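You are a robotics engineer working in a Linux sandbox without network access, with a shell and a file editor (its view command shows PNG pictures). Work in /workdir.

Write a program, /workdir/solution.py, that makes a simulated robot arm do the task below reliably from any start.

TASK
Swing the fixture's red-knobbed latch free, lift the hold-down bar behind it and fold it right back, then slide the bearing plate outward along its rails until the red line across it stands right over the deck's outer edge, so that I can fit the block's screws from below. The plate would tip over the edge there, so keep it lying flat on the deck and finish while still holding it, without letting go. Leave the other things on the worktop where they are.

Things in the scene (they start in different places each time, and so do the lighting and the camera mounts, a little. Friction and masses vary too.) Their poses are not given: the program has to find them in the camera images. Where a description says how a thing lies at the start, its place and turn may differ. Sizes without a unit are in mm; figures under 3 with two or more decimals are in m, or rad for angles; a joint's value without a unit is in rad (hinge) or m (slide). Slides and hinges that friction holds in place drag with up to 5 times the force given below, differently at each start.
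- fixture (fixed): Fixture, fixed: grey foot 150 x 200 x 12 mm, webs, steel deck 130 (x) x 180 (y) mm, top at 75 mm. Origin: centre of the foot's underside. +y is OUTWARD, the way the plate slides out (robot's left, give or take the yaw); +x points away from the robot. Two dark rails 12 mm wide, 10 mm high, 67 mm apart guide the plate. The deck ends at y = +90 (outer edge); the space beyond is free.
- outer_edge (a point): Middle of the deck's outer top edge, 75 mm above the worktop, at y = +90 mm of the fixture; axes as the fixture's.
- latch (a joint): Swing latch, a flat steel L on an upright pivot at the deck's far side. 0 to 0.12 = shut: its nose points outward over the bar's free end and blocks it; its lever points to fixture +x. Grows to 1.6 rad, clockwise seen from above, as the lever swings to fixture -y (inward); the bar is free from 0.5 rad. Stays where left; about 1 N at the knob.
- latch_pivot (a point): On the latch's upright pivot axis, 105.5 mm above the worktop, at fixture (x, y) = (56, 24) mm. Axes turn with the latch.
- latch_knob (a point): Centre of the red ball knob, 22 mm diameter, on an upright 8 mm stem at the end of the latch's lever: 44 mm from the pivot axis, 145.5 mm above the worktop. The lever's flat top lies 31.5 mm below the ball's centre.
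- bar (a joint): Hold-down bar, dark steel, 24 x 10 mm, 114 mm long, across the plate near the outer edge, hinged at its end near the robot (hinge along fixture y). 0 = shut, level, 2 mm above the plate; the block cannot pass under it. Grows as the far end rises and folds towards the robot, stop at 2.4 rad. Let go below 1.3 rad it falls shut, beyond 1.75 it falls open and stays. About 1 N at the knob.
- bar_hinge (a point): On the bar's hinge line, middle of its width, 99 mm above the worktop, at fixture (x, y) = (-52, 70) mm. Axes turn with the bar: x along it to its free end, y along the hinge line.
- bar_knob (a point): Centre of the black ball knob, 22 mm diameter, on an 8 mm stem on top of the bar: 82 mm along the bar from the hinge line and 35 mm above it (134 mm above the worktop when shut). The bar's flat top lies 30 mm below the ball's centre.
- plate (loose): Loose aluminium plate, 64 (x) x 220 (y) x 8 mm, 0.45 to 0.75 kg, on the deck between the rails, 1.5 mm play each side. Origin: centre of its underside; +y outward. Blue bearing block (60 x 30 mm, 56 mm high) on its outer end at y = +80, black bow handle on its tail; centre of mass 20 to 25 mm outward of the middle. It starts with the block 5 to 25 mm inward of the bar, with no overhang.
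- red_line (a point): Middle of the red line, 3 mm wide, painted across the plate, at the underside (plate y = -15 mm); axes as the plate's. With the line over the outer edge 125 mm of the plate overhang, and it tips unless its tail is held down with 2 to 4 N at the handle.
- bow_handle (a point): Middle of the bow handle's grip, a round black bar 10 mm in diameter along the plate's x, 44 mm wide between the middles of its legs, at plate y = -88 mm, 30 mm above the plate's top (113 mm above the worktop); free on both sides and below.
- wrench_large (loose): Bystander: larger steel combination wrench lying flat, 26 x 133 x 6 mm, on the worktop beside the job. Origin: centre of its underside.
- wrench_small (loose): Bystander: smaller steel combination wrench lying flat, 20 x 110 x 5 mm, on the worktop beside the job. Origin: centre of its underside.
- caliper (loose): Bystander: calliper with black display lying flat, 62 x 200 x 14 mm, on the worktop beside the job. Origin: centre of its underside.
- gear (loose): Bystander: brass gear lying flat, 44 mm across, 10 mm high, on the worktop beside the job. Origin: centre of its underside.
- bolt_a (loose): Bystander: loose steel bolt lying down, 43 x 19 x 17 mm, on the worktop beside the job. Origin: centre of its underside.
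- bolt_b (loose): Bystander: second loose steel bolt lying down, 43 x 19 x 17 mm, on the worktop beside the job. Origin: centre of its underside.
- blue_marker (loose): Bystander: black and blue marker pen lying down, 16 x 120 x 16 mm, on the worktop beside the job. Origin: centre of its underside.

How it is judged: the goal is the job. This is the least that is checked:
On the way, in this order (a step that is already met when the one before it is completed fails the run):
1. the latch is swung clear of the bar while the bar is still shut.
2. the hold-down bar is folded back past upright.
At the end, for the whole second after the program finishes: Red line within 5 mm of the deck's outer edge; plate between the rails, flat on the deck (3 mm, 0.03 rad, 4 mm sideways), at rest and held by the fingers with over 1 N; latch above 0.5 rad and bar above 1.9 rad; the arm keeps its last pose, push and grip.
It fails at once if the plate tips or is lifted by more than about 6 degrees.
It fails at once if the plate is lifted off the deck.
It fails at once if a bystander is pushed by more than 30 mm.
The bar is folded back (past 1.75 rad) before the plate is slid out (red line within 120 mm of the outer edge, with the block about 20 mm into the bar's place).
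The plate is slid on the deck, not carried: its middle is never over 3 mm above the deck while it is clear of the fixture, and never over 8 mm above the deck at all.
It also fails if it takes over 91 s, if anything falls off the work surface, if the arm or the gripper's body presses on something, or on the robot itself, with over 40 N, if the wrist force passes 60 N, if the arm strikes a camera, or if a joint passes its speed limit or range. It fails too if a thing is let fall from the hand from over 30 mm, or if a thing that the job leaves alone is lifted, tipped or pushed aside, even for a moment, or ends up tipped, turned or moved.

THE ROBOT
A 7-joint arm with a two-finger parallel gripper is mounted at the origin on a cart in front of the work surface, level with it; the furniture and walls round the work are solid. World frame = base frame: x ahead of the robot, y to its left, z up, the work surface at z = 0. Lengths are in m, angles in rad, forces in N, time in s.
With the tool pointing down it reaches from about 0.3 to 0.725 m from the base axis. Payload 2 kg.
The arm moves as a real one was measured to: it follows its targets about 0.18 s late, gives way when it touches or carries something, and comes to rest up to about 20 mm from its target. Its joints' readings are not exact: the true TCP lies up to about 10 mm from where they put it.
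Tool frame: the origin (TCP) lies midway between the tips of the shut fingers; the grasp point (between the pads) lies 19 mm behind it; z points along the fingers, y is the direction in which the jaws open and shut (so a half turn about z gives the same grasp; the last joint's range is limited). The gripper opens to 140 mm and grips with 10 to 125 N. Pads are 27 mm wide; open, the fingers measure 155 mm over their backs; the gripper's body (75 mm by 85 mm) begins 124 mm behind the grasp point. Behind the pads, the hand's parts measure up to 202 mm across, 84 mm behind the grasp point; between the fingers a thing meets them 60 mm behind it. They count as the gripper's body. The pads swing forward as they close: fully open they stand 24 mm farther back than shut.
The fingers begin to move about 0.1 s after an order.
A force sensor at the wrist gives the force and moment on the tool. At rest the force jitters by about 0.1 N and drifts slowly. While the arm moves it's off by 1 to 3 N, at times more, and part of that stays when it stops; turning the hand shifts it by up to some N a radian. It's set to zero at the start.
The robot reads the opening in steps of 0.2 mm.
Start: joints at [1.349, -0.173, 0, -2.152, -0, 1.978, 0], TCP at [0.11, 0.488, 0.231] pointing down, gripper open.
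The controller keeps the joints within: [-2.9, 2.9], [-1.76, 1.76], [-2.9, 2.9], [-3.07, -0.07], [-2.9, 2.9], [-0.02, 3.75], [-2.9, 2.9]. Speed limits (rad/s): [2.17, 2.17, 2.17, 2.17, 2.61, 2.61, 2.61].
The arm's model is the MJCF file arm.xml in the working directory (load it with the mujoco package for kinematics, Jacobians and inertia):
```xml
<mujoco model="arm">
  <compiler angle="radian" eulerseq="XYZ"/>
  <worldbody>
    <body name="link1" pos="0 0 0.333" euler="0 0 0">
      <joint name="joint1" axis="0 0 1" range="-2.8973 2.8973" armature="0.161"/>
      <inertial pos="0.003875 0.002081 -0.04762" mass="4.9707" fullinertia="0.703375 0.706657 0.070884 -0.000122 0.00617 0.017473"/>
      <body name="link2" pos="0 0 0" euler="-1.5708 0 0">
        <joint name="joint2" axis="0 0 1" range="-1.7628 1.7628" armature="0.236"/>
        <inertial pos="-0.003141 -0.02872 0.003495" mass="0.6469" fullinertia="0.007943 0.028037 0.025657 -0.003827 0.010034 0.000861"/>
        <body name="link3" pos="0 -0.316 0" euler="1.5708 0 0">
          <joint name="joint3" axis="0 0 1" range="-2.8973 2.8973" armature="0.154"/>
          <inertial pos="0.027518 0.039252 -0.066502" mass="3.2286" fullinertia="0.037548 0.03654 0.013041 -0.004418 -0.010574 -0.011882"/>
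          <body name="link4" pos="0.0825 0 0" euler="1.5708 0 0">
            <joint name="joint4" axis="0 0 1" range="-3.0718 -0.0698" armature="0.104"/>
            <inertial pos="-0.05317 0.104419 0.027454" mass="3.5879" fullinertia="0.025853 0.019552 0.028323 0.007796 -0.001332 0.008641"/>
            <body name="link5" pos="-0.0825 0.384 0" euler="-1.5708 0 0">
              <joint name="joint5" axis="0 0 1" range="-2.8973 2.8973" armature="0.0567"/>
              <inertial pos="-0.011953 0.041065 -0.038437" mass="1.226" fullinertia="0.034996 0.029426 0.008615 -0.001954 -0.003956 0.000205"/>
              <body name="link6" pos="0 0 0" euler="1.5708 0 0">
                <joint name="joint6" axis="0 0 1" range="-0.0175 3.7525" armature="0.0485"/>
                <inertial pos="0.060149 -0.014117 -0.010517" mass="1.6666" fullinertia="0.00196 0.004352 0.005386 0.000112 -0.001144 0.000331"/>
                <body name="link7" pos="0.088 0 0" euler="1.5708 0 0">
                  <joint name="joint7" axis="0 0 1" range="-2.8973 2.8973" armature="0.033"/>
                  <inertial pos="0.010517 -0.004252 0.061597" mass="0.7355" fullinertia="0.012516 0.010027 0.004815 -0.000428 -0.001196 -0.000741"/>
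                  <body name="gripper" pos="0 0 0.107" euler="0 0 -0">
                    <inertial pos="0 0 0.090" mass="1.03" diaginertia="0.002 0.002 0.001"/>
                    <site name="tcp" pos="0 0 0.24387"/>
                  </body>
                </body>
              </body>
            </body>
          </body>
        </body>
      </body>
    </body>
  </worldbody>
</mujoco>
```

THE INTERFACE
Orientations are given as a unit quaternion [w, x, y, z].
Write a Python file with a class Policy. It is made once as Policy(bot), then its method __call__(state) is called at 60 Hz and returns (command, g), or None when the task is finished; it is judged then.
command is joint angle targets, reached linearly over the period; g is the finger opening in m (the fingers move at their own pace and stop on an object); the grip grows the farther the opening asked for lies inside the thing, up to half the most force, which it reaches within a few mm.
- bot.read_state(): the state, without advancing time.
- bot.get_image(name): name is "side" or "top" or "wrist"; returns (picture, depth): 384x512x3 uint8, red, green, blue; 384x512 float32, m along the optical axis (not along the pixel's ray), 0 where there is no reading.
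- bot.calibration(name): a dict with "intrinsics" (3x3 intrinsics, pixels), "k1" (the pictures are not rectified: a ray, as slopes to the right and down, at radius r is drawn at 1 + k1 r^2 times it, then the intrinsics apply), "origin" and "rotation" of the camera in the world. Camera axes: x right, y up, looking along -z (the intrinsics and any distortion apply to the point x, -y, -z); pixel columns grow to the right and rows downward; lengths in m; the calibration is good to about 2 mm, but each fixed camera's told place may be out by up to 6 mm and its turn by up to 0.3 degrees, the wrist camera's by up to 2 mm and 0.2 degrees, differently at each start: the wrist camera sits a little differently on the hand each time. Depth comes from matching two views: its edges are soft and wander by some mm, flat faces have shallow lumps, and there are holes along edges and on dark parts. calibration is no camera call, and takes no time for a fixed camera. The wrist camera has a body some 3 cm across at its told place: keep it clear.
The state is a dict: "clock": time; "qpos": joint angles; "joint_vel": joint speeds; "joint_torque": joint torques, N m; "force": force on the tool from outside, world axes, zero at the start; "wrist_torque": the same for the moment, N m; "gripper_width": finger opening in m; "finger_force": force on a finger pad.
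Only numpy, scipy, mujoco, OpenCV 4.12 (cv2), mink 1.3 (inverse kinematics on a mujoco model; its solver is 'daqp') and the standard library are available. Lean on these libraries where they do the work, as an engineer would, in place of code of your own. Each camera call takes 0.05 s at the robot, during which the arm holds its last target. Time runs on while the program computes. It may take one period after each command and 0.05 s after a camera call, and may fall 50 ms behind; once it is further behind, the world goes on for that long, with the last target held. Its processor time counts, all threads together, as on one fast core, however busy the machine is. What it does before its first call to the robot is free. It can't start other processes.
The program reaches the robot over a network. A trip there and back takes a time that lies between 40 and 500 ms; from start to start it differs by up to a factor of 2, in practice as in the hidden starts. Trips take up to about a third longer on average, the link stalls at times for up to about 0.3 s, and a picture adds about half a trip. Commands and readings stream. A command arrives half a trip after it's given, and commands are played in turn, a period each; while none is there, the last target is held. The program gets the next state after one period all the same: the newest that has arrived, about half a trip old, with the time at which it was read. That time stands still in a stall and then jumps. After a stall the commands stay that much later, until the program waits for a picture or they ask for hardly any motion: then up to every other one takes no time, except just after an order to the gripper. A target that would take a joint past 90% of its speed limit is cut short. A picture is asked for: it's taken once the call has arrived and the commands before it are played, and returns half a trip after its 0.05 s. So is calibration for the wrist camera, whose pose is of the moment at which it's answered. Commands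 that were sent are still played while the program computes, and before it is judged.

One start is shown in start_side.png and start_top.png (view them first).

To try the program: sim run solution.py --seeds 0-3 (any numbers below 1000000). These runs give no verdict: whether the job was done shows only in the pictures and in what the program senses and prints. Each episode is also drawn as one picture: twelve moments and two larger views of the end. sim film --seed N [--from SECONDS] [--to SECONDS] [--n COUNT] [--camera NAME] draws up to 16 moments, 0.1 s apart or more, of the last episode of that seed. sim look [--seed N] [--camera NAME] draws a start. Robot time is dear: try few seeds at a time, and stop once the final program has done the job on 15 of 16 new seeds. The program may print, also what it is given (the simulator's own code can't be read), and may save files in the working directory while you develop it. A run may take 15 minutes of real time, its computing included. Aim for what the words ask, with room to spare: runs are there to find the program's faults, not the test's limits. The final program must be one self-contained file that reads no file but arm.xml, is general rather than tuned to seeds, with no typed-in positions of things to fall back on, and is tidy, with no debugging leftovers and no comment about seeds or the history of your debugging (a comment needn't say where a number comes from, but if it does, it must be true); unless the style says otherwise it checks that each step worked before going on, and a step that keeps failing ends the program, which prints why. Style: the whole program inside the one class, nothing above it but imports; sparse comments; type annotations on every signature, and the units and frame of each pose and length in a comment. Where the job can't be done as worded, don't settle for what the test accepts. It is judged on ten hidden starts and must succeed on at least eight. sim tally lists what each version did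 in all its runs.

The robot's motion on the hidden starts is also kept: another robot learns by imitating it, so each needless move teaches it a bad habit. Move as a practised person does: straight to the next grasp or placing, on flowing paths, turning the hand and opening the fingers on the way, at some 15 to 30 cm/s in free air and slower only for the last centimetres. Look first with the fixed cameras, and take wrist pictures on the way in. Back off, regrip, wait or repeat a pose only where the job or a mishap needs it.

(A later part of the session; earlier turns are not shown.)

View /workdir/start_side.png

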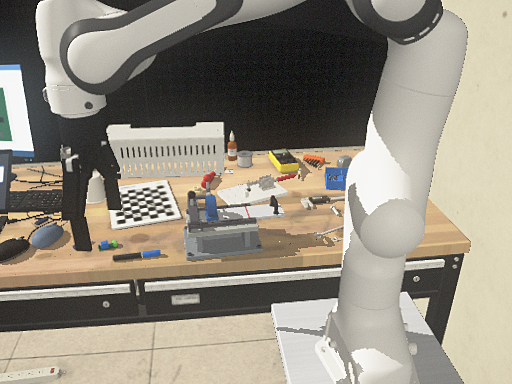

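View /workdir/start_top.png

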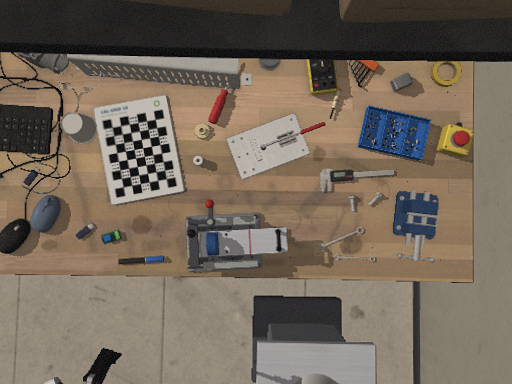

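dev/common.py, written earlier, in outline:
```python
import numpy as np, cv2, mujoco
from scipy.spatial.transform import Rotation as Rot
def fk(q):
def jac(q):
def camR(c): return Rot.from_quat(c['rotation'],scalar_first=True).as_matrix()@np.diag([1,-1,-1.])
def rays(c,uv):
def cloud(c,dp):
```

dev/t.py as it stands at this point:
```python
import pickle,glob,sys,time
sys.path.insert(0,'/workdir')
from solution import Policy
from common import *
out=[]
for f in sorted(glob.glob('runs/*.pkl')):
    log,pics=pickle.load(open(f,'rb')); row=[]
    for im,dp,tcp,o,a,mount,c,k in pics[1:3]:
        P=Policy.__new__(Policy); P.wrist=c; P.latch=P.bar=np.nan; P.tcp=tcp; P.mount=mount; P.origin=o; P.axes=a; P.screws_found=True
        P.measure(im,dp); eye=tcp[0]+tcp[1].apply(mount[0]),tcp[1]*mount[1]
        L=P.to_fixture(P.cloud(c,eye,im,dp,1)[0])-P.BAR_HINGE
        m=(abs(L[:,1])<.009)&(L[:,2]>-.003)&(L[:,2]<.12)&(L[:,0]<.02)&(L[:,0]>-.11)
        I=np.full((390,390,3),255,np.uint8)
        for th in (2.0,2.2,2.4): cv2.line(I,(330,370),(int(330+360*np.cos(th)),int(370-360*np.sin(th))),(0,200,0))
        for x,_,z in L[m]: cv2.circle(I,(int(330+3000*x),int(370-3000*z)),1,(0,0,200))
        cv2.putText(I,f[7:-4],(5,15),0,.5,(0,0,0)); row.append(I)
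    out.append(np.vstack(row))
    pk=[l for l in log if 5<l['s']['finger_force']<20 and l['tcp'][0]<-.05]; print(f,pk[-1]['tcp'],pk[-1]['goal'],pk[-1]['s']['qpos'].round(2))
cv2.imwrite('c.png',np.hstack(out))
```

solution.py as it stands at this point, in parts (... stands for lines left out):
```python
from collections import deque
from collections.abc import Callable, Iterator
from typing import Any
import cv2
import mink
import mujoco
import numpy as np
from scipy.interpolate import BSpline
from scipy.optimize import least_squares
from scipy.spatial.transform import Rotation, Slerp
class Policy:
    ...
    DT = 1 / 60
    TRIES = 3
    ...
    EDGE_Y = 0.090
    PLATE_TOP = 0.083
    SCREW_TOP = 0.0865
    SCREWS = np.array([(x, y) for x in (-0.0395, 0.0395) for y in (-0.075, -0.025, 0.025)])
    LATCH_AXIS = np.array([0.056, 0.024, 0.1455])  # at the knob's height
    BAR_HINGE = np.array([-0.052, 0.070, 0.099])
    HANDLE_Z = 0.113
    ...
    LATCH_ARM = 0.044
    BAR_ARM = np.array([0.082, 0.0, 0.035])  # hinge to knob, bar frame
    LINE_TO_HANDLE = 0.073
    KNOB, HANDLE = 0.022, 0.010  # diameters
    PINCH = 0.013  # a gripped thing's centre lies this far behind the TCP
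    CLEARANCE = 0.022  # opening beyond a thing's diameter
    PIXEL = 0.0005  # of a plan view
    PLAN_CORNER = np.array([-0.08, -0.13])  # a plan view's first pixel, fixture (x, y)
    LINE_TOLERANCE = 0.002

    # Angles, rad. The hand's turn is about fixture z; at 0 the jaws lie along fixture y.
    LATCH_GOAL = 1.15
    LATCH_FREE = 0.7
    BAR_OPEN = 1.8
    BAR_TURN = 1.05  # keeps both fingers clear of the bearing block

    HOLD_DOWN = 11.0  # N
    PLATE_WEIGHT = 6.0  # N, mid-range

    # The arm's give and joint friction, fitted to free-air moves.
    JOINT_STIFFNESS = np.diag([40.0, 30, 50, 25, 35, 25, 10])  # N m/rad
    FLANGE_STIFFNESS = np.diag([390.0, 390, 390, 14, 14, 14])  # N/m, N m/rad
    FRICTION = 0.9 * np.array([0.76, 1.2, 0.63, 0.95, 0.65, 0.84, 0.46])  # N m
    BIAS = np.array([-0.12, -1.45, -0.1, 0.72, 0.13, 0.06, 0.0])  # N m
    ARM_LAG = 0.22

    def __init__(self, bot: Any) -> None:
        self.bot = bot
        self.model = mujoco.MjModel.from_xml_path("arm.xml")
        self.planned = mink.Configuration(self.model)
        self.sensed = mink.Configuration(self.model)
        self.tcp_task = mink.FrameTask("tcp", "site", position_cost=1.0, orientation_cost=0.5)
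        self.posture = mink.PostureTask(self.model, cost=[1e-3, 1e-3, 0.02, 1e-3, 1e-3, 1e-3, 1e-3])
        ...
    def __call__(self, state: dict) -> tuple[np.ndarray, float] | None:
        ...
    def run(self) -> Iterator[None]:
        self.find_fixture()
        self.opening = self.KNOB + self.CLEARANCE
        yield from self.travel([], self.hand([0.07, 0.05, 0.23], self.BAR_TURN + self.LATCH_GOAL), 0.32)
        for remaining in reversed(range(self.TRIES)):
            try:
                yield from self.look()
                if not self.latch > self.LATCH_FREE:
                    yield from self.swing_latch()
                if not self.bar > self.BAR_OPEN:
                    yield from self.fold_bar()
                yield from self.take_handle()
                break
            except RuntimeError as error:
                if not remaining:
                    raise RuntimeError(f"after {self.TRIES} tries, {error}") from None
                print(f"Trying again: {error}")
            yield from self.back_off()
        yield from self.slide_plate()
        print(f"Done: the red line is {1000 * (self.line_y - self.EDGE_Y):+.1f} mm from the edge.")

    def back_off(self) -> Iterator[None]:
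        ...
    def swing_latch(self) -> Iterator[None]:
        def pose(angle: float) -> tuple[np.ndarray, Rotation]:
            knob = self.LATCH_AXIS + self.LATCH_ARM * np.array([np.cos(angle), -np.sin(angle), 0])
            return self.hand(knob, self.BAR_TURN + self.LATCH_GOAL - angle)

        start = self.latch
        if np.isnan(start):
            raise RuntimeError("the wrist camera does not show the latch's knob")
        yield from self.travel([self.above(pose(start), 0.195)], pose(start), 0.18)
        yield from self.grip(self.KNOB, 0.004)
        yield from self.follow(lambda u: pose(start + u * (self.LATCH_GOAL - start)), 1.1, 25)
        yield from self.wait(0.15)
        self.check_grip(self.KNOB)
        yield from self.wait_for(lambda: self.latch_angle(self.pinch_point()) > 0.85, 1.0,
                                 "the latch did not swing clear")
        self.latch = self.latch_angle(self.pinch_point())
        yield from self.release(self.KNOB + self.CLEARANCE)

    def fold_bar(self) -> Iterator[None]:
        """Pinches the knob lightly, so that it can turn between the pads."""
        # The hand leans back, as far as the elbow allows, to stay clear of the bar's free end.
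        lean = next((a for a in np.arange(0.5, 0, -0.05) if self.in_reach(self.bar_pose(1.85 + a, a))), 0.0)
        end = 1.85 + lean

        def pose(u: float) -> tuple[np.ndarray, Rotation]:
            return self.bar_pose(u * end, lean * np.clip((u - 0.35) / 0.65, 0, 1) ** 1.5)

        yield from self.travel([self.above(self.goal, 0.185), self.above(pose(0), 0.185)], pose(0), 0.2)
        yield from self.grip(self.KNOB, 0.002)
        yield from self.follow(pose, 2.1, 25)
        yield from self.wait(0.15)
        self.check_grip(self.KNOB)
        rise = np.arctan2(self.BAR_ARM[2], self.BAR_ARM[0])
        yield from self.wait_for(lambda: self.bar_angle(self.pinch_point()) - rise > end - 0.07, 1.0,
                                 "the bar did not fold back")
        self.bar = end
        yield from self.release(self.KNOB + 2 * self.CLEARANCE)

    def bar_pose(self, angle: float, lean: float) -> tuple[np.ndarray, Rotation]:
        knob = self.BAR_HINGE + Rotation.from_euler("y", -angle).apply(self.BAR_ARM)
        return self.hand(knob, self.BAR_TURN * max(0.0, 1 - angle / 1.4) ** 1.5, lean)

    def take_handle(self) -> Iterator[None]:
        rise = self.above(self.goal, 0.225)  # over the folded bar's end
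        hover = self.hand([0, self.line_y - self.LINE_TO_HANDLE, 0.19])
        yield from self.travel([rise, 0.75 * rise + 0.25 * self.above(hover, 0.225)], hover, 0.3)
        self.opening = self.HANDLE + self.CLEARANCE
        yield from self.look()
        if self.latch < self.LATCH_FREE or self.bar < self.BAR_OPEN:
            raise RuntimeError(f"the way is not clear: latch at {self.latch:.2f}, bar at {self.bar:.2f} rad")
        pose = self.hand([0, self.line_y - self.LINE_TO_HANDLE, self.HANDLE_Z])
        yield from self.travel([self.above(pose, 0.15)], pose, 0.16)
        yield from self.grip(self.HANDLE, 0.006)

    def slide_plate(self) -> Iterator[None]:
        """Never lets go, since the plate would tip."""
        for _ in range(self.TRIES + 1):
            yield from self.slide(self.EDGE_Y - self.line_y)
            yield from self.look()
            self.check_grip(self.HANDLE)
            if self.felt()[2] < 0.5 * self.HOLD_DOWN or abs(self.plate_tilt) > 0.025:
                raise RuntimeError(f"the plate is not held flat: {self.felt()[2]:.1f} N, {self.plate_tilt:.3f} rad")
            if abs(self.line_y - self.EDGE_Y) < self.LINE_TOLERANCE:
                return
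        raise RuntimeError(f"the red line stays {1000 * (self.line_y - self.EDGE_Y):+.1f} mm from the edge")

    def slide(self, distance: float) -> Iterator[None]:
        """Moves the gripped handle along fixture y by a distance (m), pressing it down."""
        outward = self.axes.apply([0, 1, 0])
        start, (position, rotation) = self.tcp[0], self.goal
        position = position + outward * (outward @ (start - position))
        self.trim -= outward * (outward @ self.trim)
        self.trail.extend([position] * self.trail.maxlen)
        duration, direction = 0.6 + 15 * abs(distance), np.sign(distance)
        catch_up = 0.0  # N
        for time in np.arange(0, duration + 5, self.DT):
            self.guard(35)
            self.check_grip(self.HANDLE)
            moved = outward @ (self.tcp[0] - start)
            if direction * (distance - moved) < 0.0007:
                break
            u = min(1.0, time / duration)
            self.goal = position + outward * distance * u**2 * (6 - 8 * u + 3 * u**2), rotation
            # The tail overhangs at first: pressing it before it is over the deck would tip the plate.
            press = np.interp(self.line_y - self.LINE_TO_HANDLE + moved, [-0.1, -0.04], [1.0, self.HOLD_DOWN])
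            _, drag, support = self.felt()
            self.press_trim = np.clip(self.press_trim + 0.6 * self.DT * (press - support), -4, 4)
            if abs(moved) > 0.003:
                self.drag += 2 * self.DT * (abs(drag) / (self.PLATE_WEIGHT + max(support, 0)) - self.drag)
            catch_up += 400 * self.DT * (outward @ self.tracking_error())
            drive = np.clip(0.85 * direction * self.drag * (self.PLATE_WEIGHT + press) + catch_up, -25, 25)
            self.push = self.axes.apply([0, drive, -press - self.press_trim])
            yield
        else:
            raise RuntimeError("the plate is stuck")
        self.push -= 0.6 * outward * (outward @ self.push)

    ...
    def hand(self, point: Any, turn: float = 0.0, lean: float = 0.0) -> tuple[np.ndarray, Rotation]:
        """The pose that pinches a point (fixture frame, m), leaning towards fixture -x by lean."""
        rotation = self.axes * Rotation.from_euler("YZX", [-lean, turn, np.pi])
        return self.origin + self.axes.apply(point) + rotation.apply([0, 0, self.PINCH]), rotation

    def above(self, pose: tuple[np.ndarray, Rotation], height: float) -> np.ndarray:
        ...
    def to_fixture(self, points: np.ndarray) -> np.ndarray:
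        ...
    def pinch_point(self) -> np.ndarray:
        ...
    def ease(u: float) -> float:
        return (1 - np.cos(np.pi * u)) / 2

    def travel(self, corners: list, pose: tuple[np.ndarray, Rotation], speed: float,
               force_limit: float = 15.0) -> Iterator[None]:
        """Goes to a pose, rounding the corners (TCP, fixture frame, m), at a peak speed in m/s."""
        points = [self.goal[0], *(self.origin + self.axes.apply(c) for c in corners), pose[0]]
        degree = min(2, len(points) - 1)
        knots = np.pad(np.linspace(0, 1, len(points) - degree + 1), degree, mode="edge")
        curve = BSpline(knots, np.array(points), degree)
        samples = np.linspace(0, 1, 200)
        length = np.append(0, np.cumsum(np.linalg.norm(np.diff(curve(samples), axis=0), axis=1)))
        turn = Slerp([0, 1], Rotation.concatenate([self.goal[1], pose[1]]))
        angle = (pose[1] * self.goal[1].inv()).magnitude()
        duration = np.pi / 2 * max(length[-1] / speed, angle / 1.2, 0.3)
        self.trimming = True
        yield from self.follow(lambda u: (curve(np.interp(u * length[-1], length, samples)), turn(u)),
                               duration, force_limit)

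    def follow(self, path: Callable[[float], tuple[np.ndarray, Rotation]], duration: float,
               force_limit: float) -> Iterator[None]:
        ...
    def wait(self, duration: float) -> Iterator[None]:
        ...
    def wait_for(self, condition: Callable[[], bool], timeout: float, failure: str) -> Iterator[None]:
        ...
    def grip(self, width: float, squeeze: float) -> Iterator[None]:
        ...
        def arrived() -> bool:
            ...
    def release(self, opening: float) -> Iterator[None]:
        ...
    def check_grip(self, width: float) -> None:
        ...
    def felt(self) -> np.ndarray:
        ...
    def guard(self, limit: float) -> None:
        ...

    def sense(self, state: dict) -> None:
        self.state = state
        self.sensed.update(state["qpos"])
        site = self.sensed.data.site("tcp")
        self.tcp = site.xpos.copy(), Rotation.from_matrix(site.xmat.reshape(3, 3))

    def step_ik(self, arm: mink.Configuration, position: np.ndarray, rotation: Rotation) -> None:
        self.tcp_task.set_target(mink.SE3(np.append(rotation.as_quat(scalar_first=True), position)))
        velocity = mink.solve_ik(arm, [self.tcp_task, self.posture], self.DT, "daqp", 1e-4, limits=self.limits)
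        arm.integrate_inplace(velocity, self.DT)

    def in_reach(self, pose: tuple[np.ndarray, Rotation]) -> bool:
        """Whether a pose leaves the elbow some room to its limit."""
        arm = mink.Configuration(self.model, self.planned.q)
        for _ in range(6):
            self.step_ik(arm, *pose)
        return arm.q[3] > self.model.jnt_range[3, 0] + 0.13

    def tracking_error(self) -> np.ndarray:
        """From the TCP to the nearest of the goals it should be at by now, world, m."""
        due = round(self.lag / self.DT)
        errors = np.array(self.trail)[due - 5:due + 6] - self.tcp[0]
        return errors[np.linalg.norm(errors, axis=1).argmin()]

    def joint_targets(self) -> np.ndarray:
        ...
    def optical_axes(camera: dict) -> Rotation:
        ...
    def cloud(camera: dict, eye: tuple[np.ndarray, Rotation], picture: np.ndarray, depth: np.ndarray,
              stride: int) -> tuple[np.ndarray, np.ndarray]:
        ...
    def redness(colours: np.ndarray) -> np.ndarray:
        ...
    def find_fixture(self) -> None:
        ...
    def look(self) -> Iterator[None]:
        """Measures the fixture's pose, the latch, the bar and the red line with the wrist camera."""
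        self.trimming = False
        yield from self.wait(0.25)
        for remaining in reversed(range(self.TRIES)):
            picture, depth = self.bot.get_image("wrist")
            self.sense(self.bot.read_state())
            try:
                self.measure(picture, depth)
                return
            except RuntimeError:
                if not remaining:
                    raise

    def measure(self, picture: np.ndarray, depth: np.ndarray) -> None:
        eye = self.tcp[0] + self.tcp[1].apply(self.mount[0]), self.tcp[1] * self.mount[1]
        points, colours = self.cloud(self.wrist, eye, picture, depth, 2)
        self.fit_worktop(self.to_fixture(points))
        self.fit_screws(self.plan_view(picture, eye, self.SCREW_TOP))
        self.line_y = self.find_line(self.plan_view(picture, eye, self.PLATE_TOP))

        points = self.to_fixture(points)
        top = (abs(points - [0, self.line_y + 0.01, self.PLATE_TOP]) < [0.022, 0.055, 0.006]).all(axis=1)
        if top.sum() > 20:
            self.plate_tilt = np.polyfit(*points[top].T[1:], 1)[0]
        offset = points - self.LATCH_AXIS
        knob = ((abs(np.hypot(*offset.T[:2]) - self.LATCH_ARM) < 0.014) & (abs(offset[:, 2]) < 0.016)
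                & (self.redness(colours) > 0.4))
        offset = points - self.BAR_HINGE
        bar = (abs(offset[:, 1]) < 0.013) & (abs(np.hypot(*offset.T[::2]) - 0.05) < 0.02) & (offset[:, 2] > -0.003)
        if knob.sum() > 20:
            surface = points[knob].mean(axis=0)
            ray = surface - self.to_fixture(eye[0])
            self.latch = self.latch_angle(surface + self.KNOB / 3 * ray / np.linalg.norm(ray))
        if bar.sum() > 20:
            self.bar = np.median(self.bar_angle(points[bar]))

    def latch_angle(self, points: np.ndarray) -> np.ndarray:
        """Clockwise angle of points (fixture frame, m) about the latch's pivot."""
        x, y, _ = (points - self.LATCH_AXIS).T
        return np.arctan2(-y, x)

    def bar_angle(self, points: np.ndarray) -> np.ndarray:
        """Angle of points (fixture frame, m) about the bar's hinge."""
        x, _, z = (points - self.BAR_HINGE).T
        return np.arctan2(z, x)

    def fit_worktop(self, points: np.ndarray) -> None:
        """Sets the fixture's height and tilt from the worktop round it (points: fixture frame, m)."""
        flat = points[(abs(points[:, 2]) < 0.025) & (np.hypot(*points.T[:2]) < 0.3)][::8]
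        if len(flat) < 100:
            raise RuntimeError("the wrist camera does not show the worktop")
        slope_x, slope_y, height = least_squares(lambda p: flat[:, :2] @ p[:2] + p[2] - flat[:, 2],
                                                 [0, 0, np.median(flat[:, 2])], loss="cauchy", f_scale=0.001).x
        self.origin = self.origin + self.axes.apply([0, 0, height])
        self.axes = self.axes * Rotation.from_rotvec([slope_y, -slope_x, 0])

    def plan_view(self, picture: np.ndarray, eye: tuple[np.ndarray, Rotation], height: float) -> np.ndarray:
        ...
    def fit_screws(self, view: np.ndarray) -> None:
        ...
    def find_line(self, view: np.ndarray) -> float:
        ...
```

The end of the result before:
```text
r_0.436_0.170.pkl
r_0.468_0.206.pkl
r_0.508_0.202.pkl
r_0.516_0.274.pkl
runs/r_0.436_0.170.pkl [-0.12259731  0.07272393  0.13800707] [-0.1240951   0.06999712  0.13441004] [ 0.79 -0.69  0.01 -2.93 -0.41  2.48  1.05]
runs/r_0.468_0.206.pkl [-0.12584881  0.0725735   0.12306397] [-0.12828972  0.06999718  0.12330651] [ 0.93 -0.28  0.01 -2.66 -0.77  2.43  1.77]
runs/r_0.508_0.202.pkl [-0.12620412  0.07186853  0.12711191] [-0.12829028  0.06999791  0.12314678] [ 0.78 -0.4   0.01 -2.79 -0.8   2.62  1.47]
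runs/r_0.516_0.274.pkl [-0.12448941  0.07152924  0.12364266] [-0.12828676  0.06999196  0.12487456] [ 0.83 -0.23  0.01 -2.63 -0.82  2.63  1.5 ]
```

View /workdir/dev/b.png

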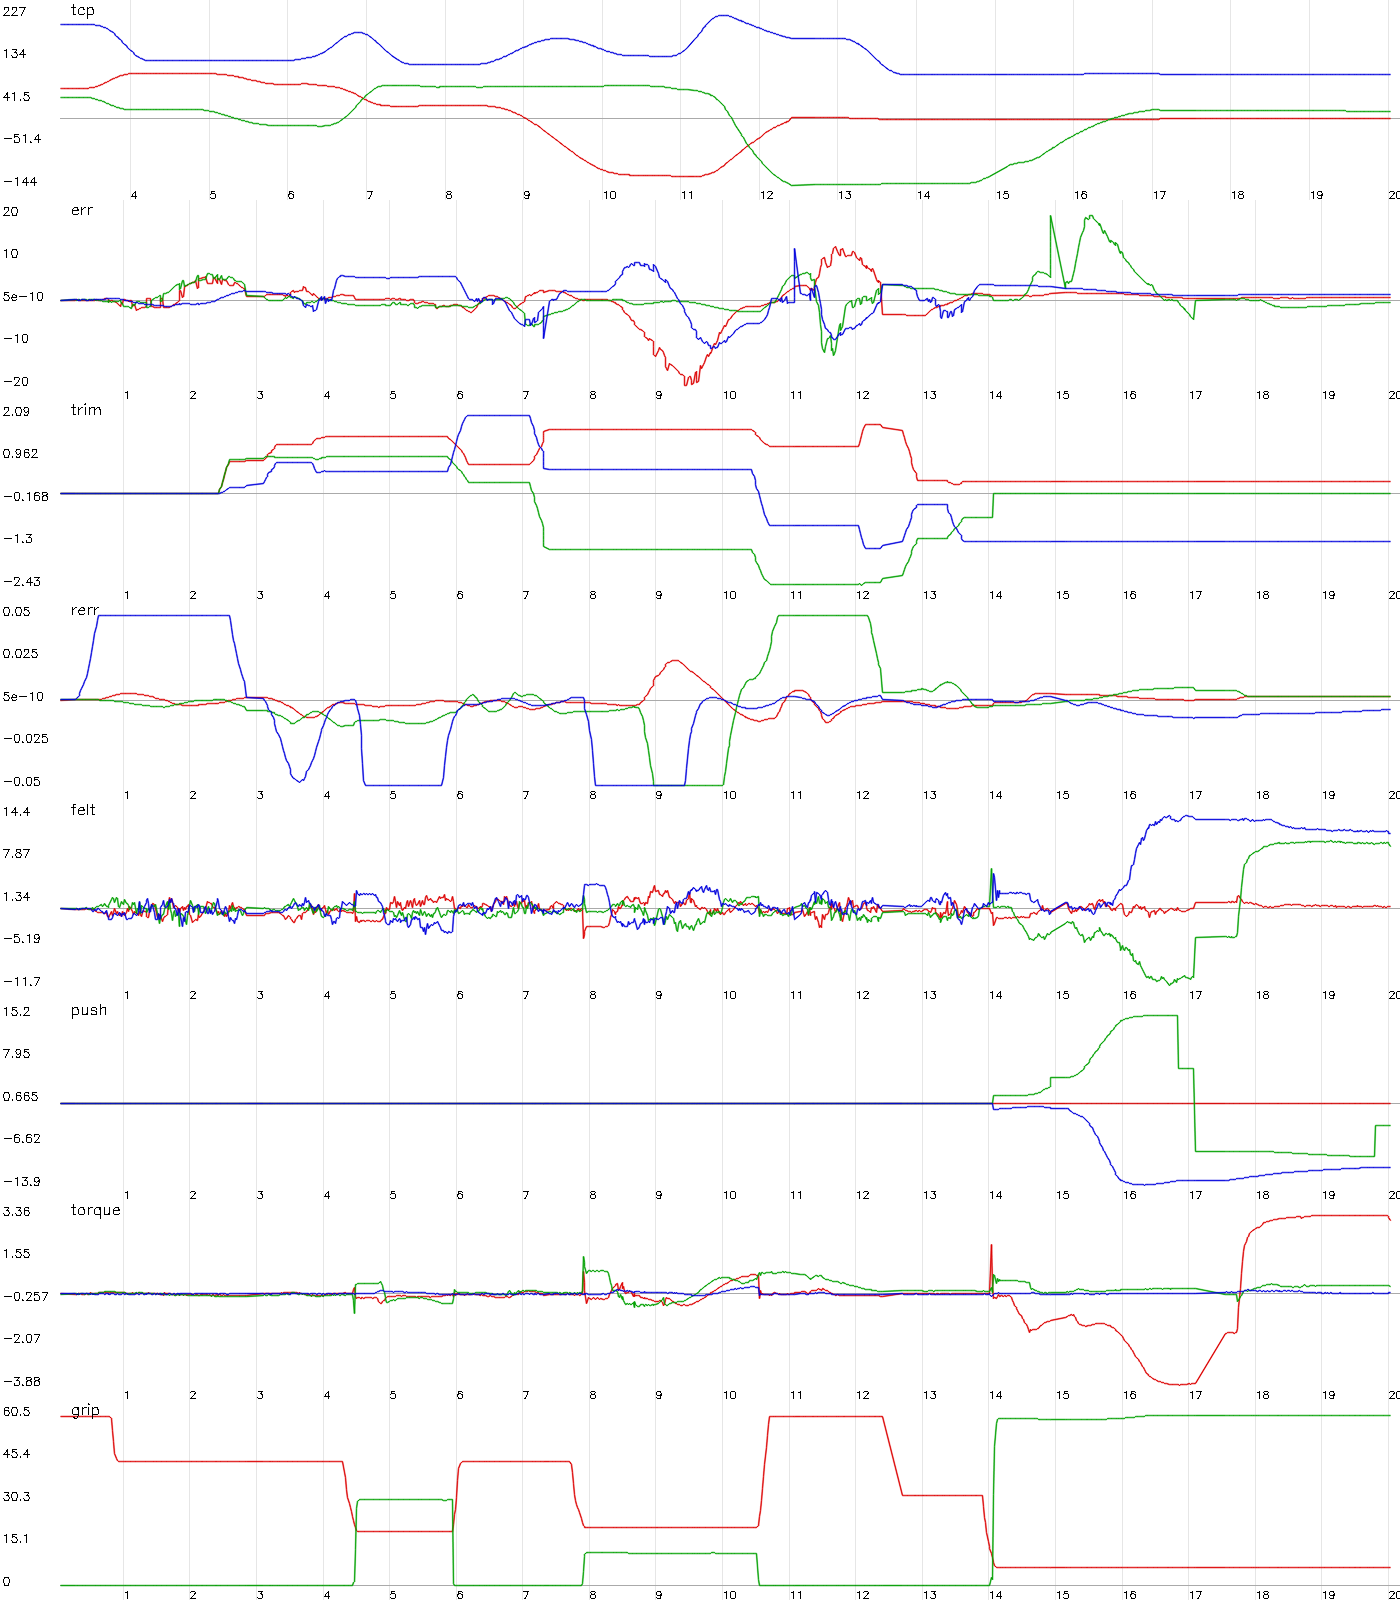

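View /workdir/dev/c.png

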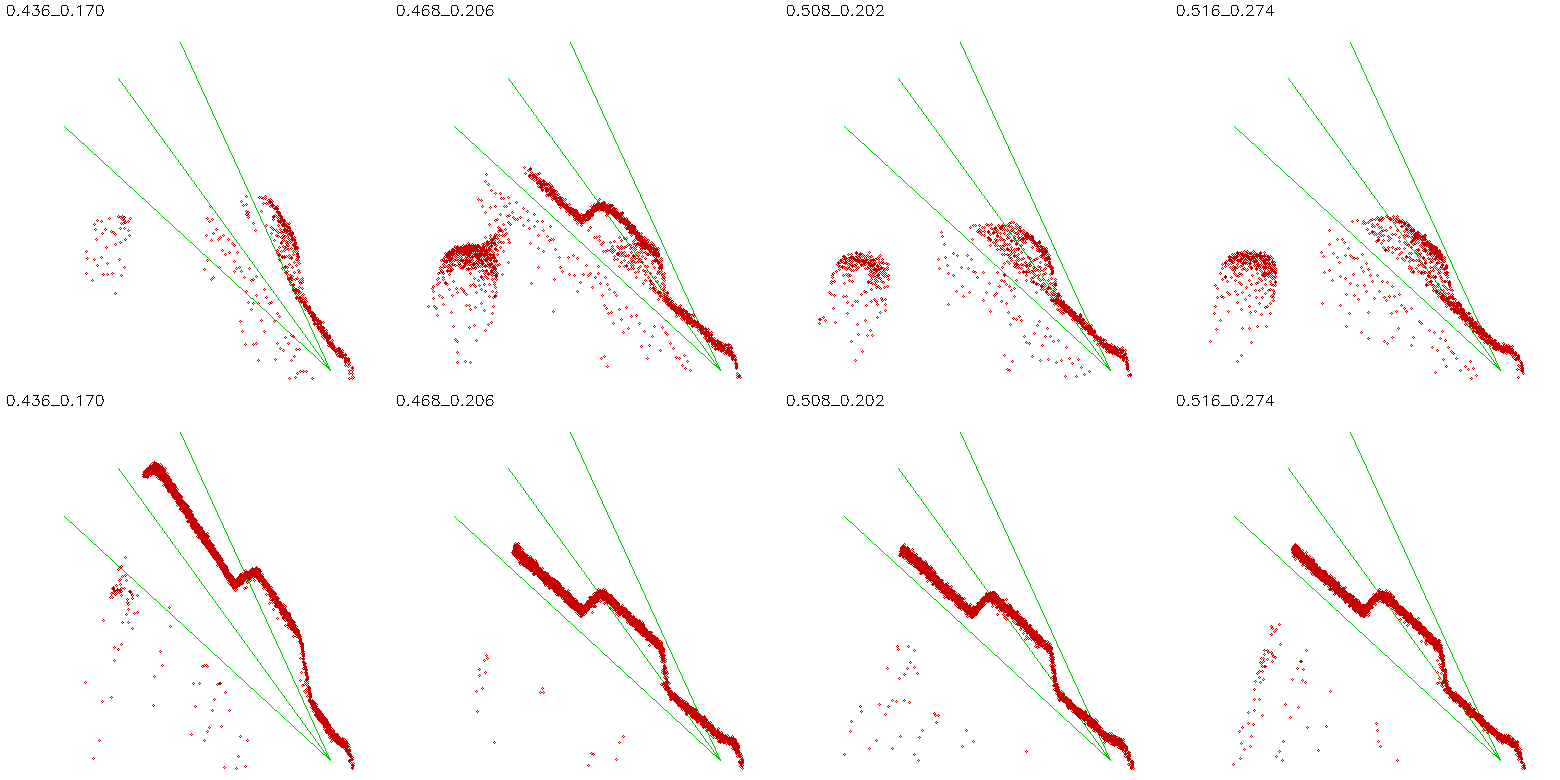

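```bash
cd /workdir; python - <<'E'
s=open('solution.py').read()
def rep(a,b):
    global s
    assert s.count(a)==1,a
    s=s.replace(a,b)
def between(a,b,new):
    global s
    i=s.index(a); j=s.index(b,i); s=s[:i]+new+s[j:]
between("    def fold_bar","    def take_handle",'''    def fold_bar(self) -> Iterator[None]:
        """Pinches the knob lightly, so that it can turn between the pads, and takes it to the stop."""
        # Leaning outward as well keeps the wrist away from the base, which spares the elbow.
        sway = next((a for a in np.arange(0, 0.5, 0.05) if self.in_reach(self.bar_pose(self.BAR_STOP, a))), 0.5)
        start = self.bar if self.bar > 0.1 else 0.0
        grasp, height = self.bar_pose(start, sway), 0.185 + 0.06 * np.sin(start)
        yield from self.travel([self.above(self.goal, height), self.above(grasp, height)], grasp, 0.24)
        yield from self.grip(self.KNOB, 0.002)
        yield from self.follow(lambda u: self.bar_pose(start + u * (self.BAR_STOP - start), sway), 2.4, 25)
        yield from self.wait_for(lambda: self.held_bar_angle() > self.BAR_STOP - 0.1, 1.0, "the bar did not fold back")
        self.check_grip(self.KNOB)
        self.bar = self.held_bar_angle()
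        yield from self.release(self.KNOB + 2 * self.CLEARANCE)

    def bar_pose(self, angle: float, sway: float) -> tuple[np.ndarray, Rotation]:
        """The hand turns square as the knob rises, then leans back from the bar's free end."""
        knob = self.BAR_HINGE + Rotation.from_euler("y", -angle).apply(self.BAR_ARM)
        late = np.interp(angle, [0.8, self.BAR_STOP], [0, 1]) ** 1.5
        return self.hand(knob, self.BAR_TURN * max(0.0, 1 - angle / 1.4) ** 1.5, 0.57 * late, sway * late)

    def held_bar_angle(self) -> float:
        x, _, z = self.pinch_point() - self.BAR_HINGE
        return np.arctan2(z, x) - np.arctan2(self.BAR_ARM[2], self.BAR_ARM[0])

''')
rep("    BAR_OPEN = 1.8\n","    BAR_OPEN = 2.0\n    BAR_STOP = 2.4\n")
rep("LINE_TOLERANCE = 0.002","LINE_TOLERANCE = 0.0025")
between("    def hand(","        return self.origin + self.axes.apply(point)",'''    def hand(self, point: Any, turn: float = 0.0, lean: float = 0.0,
             sway: float = 0.0) -> tuple[np.ndarray, Rotation]:
        """The pose that pinches a point (fixture frame, m); lean is towards fixture -x, sway towards +y."""
        rotation = self.axes * Rotation.from_euler("YXZ", [-lean, -sway, turn]) * Rotation.from_euler("x", np.pi)
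''')
rep("        return (1 - np.cos(np.pi * u)) / 2\n",'''        """Progress at the share u of a move's time: a soft landing, at most 1.78 times the mean speed."""
        return u**2 * (6 - 8 * u + 3 * u**2)
''')
rep("duration = np.pi / 2 * max(length[-1] / speed, angle / 1.2, 0.3)","duration = 1.78 * max(length[-1] / speed, angle / 1.3, 0.3)")
rep("self.LATCH_GOAL), 0.32)","self.LATCH_GOAL), 0.33)")
rep("pose(start), 0.18)","pose(start), 0.2)")
rep("pose, 0.16)","pose, 0.18)")
rep("hover, 0.3)","hover, 0.32)")
rep('''start)), 1.1, 25)
        yield from self.wait(0.15)
        self.check_grip(self.KNOB)
        yield from self.wait_for(lambda: self.latch_angle(self.pinch_point()) > 0.85, 1.0,
                                 "the latch did not swing clear")
''','''start)), 1.3, 25)
        yield from self.wait_for(lambda: self.latch_angle(self.pinch_point()) > 0.85, 1.0,
                                 "the latch did not swing clear")
        self.check_grip(self.KNOB)
''')
rep("        yield from self.wait(0.25)\n","        yield from self.wait(0.2)\n")
rep("self.slide(self.EDGE_Y - self.line_y)","self.slide(self.SLIDE_GAIN * (self.EDGE_Y - self.line_y))")
rep("    ARM_LAG = 0.22\n","    ARM_LAG = 0.22\n    SLIDE_GAIN = 1.012  # the joint readings overstate the plate's travel\n")
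rep('''        self.trail.extend([position] * self.trail.maxlen)
''','')
rep("0.6 + 15 * abs(distance)","0.4 + 15 * abs(distance)")
rep('''            if direction * (distance - moved) < 0.0007:
                break
            u = min(1.0, time / duration)
            self.goal = position + outward * distance * u**2 * (6 - 8 * u + 3 * u**2), rotation
''','''            left = direction * (distance - moved)
            coasting = direction * (outward @ self.tcp_velocity()) * (self.lag - 0.15)
            if left < 0.0003 + max(coasting, 0):
                break
            self.goal = position + outward * distance * self.ease(min(1.0, time / duration)), rotation
''')
rep('''            catch_up += 400 * self.DT * (outward @ self.tracking_error())
            drive = np.clip(0.85 * direction * self.drag * (self.PLATE_WEIGHT + press) + catch_up, -25, 25)
''','''            if time > duration:
                catch_up += self.DT * np.clip(800 * left, 2, 5)
            drive = direction * min(0.9 * self.drag * (self.PLATE_WEIGHT + press) + catch_up, 25)
''')
rep('''    def step_ik(''','''    def tcp_velocity(self) -> np.ndarray:
        """World, m/s."""
        jacobian = np.zeros((3, 7))
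        mujoco.mj_jacSite(self.model, self.sensed.data, jacobian, None, self.model.site("tcp").id)
        return jacobian @ self.state["joint_vel"]

    def step_ik(''')
between("        offset = points - self.BAR_HINGE\n        bar =","        if knob.sum()","")
rep('''        if bar.sum() > 20:
            self.bar = np.median(self.bar_angle(points[bar]))
''','''        self.fit_bar(points)
''')
between("    def bar_angle","    def fit_worktop",'''    def fit_bar(self, points: np.ndarray) -> None:
        """Sets the bar's angle to the one that puts most points (fixture frame, m) on its faces and knob."""
        x, y, z = (points - self.BAR_HINGE).T
        near = (abs(y) < 0.01) & (np.hypot(x, z) < 0.11) & (z > -0.003)
        angles = np.arange(0, self.BAR_STOP + 0.05, 0.02)
        local = (x + 1j * z)[near] * np.exp(-1j * angles)[:, None]  # along the bar + i above it
        face = (local.real > 0.015) & (abs(abs(local.imag) - 0.005) < 0.002)
        knob = abs(np.hypot(abs(local - self.BAR_ARM[::2] @ [1, 1j]), y[near]) - self.KNOB / 2) < 0.002
        counts = cv2.blur((face | knob).sum(axis=1, dtype=np.float32), (1, 3))
        if counts.max() > 30:
            self.bar = angles[counts.argmax()]

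''')
rep("        for _ in range(6):\n","        for _ in range(8):\n")
rep("self.model.jnt_range[3, 0] + 0.13","self.model.jnt_range[3, 0] + 0.17")
open('solution.py','w').write(s)
E
cd dev; cat > t.py <<'E'
import pickle,glob,sys,time
sys.path.insert(0,'/workdir')
from solution import Policy
from common import *
import os; os.chdir('/workdir')
for f in sorted(glob.glob('dev/runs/*.pkl')):
    log,pics=pickle.load(open(f,'rb')); row=[]
    for im,dp,tcp,o,a,mount,c,k in pics[:3]:
        P=Policy.__new__(Policy); P.wrist=c; P.latch=P.bar=np.nan; P.tcp=tcp; P.mount=mount; P.origin=o; P.axes=a; P.screws_found=k>300
        P.measure(im,dp); print(round(P.bar,2),end=' ')
    print()
class B:
    def read_state(s): return log[0]['s']
    def calibration(s,n): return c
np.set_printoptions(precision=2,suppress=True)
for x,y,yaw in [(.41,.13,.35),(.42,.15,.3),(.42,.15,0),(.42,.15,-.35),(.436,.17,.03),(.47,.2,.3),(.54,.29,-.35),(.42,.29,-.35),(.42,.29,.35),(.55,.13,.35)]:
    P=Policy(B()); P.origin=np.array([x,y,0]); P.axes=Rot.from_euler('z',yaw)
    p0=P.hand([.076,-.015,.145],1.05)
    for i in range(30): P.step_ik(P.planned,*p0)
    t=time.process_time()
    sway = next((a for a in np.arange(0, 0.5, 0.05) if P.in_reach(P.bar_pose(P.BAR_STOP, a))), 0.5); t=time.process_time()-t
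    for i in range(30): P.step_ik(P.planned,*P.bar_pose(0,sway))
    Q=[];E=[]
    for u in np.linspace(0,1,144):
        g=P.bar_pose(2.4*P.ease(u),sway); P.step_ik(P.planned,*g); Q.append(P.planned.q); E.append(np.linalg.norm(fk(Q[-1])[0]-g[0]))
    Q=np.array(Q); print(x,y,yaw,round(sway,2),Q[-1],'minq4 %.2f'%Q[:,3].min(),'v',abs(np.diff(Q,axis=0)).max(0)*60,'%.4f'%max(E),'%.3f'%t,'cam %.2f'%np.hypot(*(g[0]+g[1].apply(P.mount[0]))[:2]))
E
python t.py
```

```text
0.0 2.1 2.14 
0.0 2.4 2.26 
0.0 2.4 2.4 
0.0 2.4 2.26 
0.41 0.13 0.35 0.2 [ 2.16 -1.76 -0.93 -3.07 -1.47  1.04  1.62] minq4 -3.07 v [5.9  6.46 5.72 0.95 7.05 8.2  5.47] 0.0404 0.012 cam 0.16
0.42 0.15 0.3 0.15 [ 2.01 -1.59 -0.97 -3.07 -1.5   1.3   1.62] minq4 -3.07 v [4.24 2.91 4.51 0.94 5.71 3.94 4.39] 0.0269 0.009 cam 0.19
0.42 0.15 0 0.25 [ 1.11 -0.51  0.   -2.88 -0.8   2.21  1.73] minq4 -2.88 v [0.62 0.68 0.02 0.7  0.89 0.26 1.65] 0.0000 0.009 cam 0.31
0.42 0.15 -0.35 0.0 [ 1.03 -0.39  0.   -2.78 -0.82  2.33  1.97] minq4 -2.78 v [0.56 0.55 0.02 0.63 0.89 0.36 1.67] 0.0000 0.002 cam 0.37
0.436 0.17 0.03 0.2 [ 1.06 -0.51  0.   -2.89 -0.84  2.3   1.69] minq4 -2.89 v [0.53 0.69 0.02 0.76 0.93 0.36 1.6 ] 0.0000 0.008 cam 0.31
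0.47 0.2 0.3 0.0 [ 1.08 -0.77 -0.54 -3.07 -1.29  2.61  1.36] minq4 -3.07 v [1.88 0.88 2.76 1.06 4.46 0.76 3.16] 0.0091 0.002 cam 0.24
0.54 0.29 -0.35 0.0 [ 0.97  0.13 -0.   -2.2  -0.79  2.32  1.88] minq4 -2.20 v [0.42 0.49 0.01 0.76 0.86 0.52 1.59] 0.0000 0.002 cam 0.55
0.42 0.29 -0.35 0.0 [ 1.19 -0.01 -0.   -2.37 -0.75  2.22  2.05] minq4 -2.37 v [0.52 0.37 0.01 0.48 0.82 0.3  1.68] 0.0000 0.002 cam 0.50
0.42 0.29 0.35 0.2 [ 1.16 -0.48  0.   -2.88 -0.93  2.43  1.58] minq4 -2.88 v [0.41 0.72 0.01 0.88 1.02 0.51 1.53] 0.0000 0.008 cam 0.32
0.55 0.13 0.35 0.5 [ 0.71 -0.43 -0.   -2.89 -1.18  2.41  1.46] minq4 -2.89 v [0.32 0.84 0.02 1.08 1.42 0.69 1.67] 0.0001 0.016 cam 0.29
```

```bash
cd /workdir; python - <<'E'
s=open('solution.py').read()
def rep(a,b):
    global s
    assert s.count(a)==1,a
    s=s.replace(a,b)
def between(a,b,new):
    global s
    i=s.index(a); j=s.index(b,i); s=s[:i]+new+s[j:]
between("        # Leaning outward as well","        start = self.bar if",'''        end, sway = self.plan_fold()
''')
rep("u * (self.BAR_STOP - start), sway)","u * (end - start), sway)")
rep("self.held_bar_angle() > self.BAR_STOP - 0.1","self.held_bar_angle() > end - 0.1")
rep("    def bar_pose(",'''    def plan_fold(self) -> tuple[float, float]:
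        """The farthest bar angle, and the least sway for it, that leave the elbow room to its limit."""
        choices = [(self.BAR_STOP, sway) for sway in np.arange(0, 0.65, 0.1)]
        choices += [(end, 0.6) for end in np.arange(self.BAR_STOP - 0.1, self.BAR_OPEN, -0.1)]
        for end, sway in choices:
            arm, elbow = mink.Configuration(self.model, self.planned.q), 0.0
            for angle in [0, *np.linspace(0, end, 12), end]:
                self.step_ik(arm, *self.bar_pose(angle, sway))
                elbow = min(elbow, arm.q[3])
            if elbow > self.model.jnt_range[3, 0] + 0.13:
                return end, sway
        raise RuntimeError("the bar folds too near the robot's base")

    def bar_pose(''')
between("    def in_reach","    def tracking_error","")
rep('''        knob = abs(np.hypot(abs(local''','''        pad = (abs(local.real - 0.052) < 0.012) & (abs(local.imag + 0.014) < 0.002)
        knob = abs(np.hypot(abs(local''')
rep("(face | knob)","(face | pad | knob)")
open('solution.py','w').write(s)
E
cd dev; sed -i 's/sway = next.*0.5); t=/end,sway=P.plan_fold(); t=/; s/2.4\*P.ease/end*P.ease/; s/round(sway,2)/round(sway,2),round(end,2)/' t.py; python t.py
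```

```text
0.0 2.14 2.14 
0.0 2.4 2.4 
0.0 2.4 2.4 
0.0 2.4 2.4 
Traceback (most recent call last):
  File "/workdir/dev/t.py", line 21, in <module>
    end,sway=P.plan_fold(); t=time.process_time()-t
             ~~~~~~~~~~~^^
  File "/workdir/solution.py", line 183, in plan_fold
    raise RuntimeError("the bar folds too near the robot's base")
RuntimeError: the bar folds too near the robot's base
```

```bash
cd /workdir; python - <<'E'
s=open('solution.py').read()
def rep(a,b):
    global s
    assert s.count(a)==1,a
    s=s.replace(a,b)
rep('''        late = np.interp(angle, [0.8, self.BAR_STOP], [0, 1]) ** 1.5
        return self.hand(knob, self.BAR_TURN * max(0.0, 1 - angle / 1.4) ** 1.5, 0.57 * late, sway * late)
''','''        turn = self.BAR_TURN * np.interp(angle, [0, 1.4], [1, 0]) ** 1.5
        late = np.interp(angle, [0.8, self.BAR_STOP], [0, 1])
        return self.hand(knob, turn, 0.57 * late**2.5, sway * late**1.2)
''')
rep("np.arange(self.BAR_STOP - 0.1, self.BAR_OPEN, -0.1)","np.linspace(self.BAR_STOP - 0.1, self.BAR_OPEN + 0.05, 4)")
open('solution.py','w').write(s)
E
cd dev; python - <<'E'
s=open('t.py').read()
s=s.replace("    end,sway=P.plan_fold(); t=time.process_time()-t","    try: end,sway=P.plan_fold(); t=time.process_time()-t\n    except RuntimeError: print(x,y,yaw,'no'); continue")
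s=s.replace("(.47,.2,.3),","(.47,.2,.3),(.44,.16,.26),(.48,.16,.26),(.52,.16,.26),")
open('t.py','w').write(s)
E
python t.py; cd ..; for i in 4 5 6 7 8 9 10 11 12 13 14 15; do sim look --seed $i --camera top; done
```

```text
0.0 2.14 2.14 
0.0 2.4 2.4 
0.0 2.4 2.4 
0.0 2.4 2.4 
0.41 0.13 0.35 no
0.42 0.15 0.3 0.6 2.4 [ 1.27 -0.43  0.   -2.88 -0.84  1.98  1.7 ] minq4 -2.88 v [0.76 0.52 0.07 0.56 0.87 0.26 1.86] 0.0001 0.020 cam 0.27
0.42 0.15 0 0.3 2.4 [ 1.14 -0.45  0.   -2.83 -0.79  2.15  1.75] minq4 -2.83 v [0.61 0.46 0.03 0.55 0.85 0.25 1.64] 0.0000 0.012 cam 0.32
0.42 0.15 -0.35 0.0 2.4 [ 1.03 -0.39  0.   -2.78 -0.82  2.33  1.97] minq4 -2.78 v [0.52 0.41 0.01 0.58 1.02 0.41 1.62] 0.0000 0.003 cam 0.37
0.436 0.17 0.03 0.2 2.4 [ 1.06 -0.51  0.   -2.89 -0.84  2.3   1.69] minq4 -2.89 v [0.5  0.49 0.02 0.66 0.95 0.37 1.56] 0.0000 0.009 cam 0.31
0.47 0.2 0.3 0.4 2.4 [ 1.05 -0.45  0.   -2.87 -0.96  2.28  1.57] minq4 -2.87 v [0.46 0.52 0.03 0.73 1.   0.36 1.64] 0.0000 0.016 cam 0.30
0.44 0.16 0.26 0.5 2.4 [ 1.17 -0.46  0.   -2.88 -0.88  2.1   1.65] minq4 -2.88 v [0.63 0.5  0.05 0.62 0.9  0.23 1.75] 0.0001 0.018 cam 0.28
0.48 0.16 0.26 0.5 2.4 [ 1.04 -0.39  0.   -2.84 -0.96  2.17  1.6 ] minq4 -2.84 v [0.53 0.49 0.04 0.69 0.98 0.25 1.72] 0.0001 0.018 cam 0.30
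0.52 0.16 0.26 0.4 2.4 [ 0.84 -0.42  0.   -2.86 -1.04  2.38  1.5 ] minq4 -2.86 v [0.37 0.55 0.02 0.82 1.1  0.48 1.61] 0.0000 0.015 cam 0.31
0.54 0.29 -0.35 0.0 2.4 [ 0.97  0.13 -0.   -2.2  -0.79  2.32  1.88] minq4 -2.20 v [0.38 0.37 0.01 0.67 0.98 0.53 1.59] 0.0000 0.003 cam 0.55
0.42 0.29 -0.35 0.0 2.4 [ 1.19 -0.01 -0.   -2.37 -0.75  2.22  2.05] minq4 -2.37 v [0.47 0.27 0.01 0.44 0.92 0.34 1.63] 0.0000 0.005 cam 0.50
0.42 0.29 0.35 0.2 2.4 [ 1.16 -0.48  0.   -2.88 -0.93  2.43  1.58] minq4 -2.88 v [0.39 0.54 0.01 0.77 1.06 0.52 1.53] 0.0000 0.010 cam 0.32
0.55 0.13 0.35 0.5 2.4 [ 0.71 -0.43 -0.   -2.89 -1.18  2.41  1.46] minq4 -2.89 v [0.33 0.61 0.02 0.91 1.24 0.54 1.65] 0.0001 0.018 cam 0.29
picture: /workdir/pics/look_1.png
picture: /workdir/pics/look_2.png
picture: /workdir/pics/look_3.png
picture: /workdir/pics/look_4.png
picture: /workdir/pics/look_5.png
picture: /workdir/pics/look_6.png
picture: /workdir/pics/look_7.png
picture: /workdir/pics/look_8.png
picture: /workdir/pics/look_9.png
picture: /workdir/pics/look_10.png
picture: /workdir/pics/look_11.png
picture: /workdir/pics/look_12.png
```

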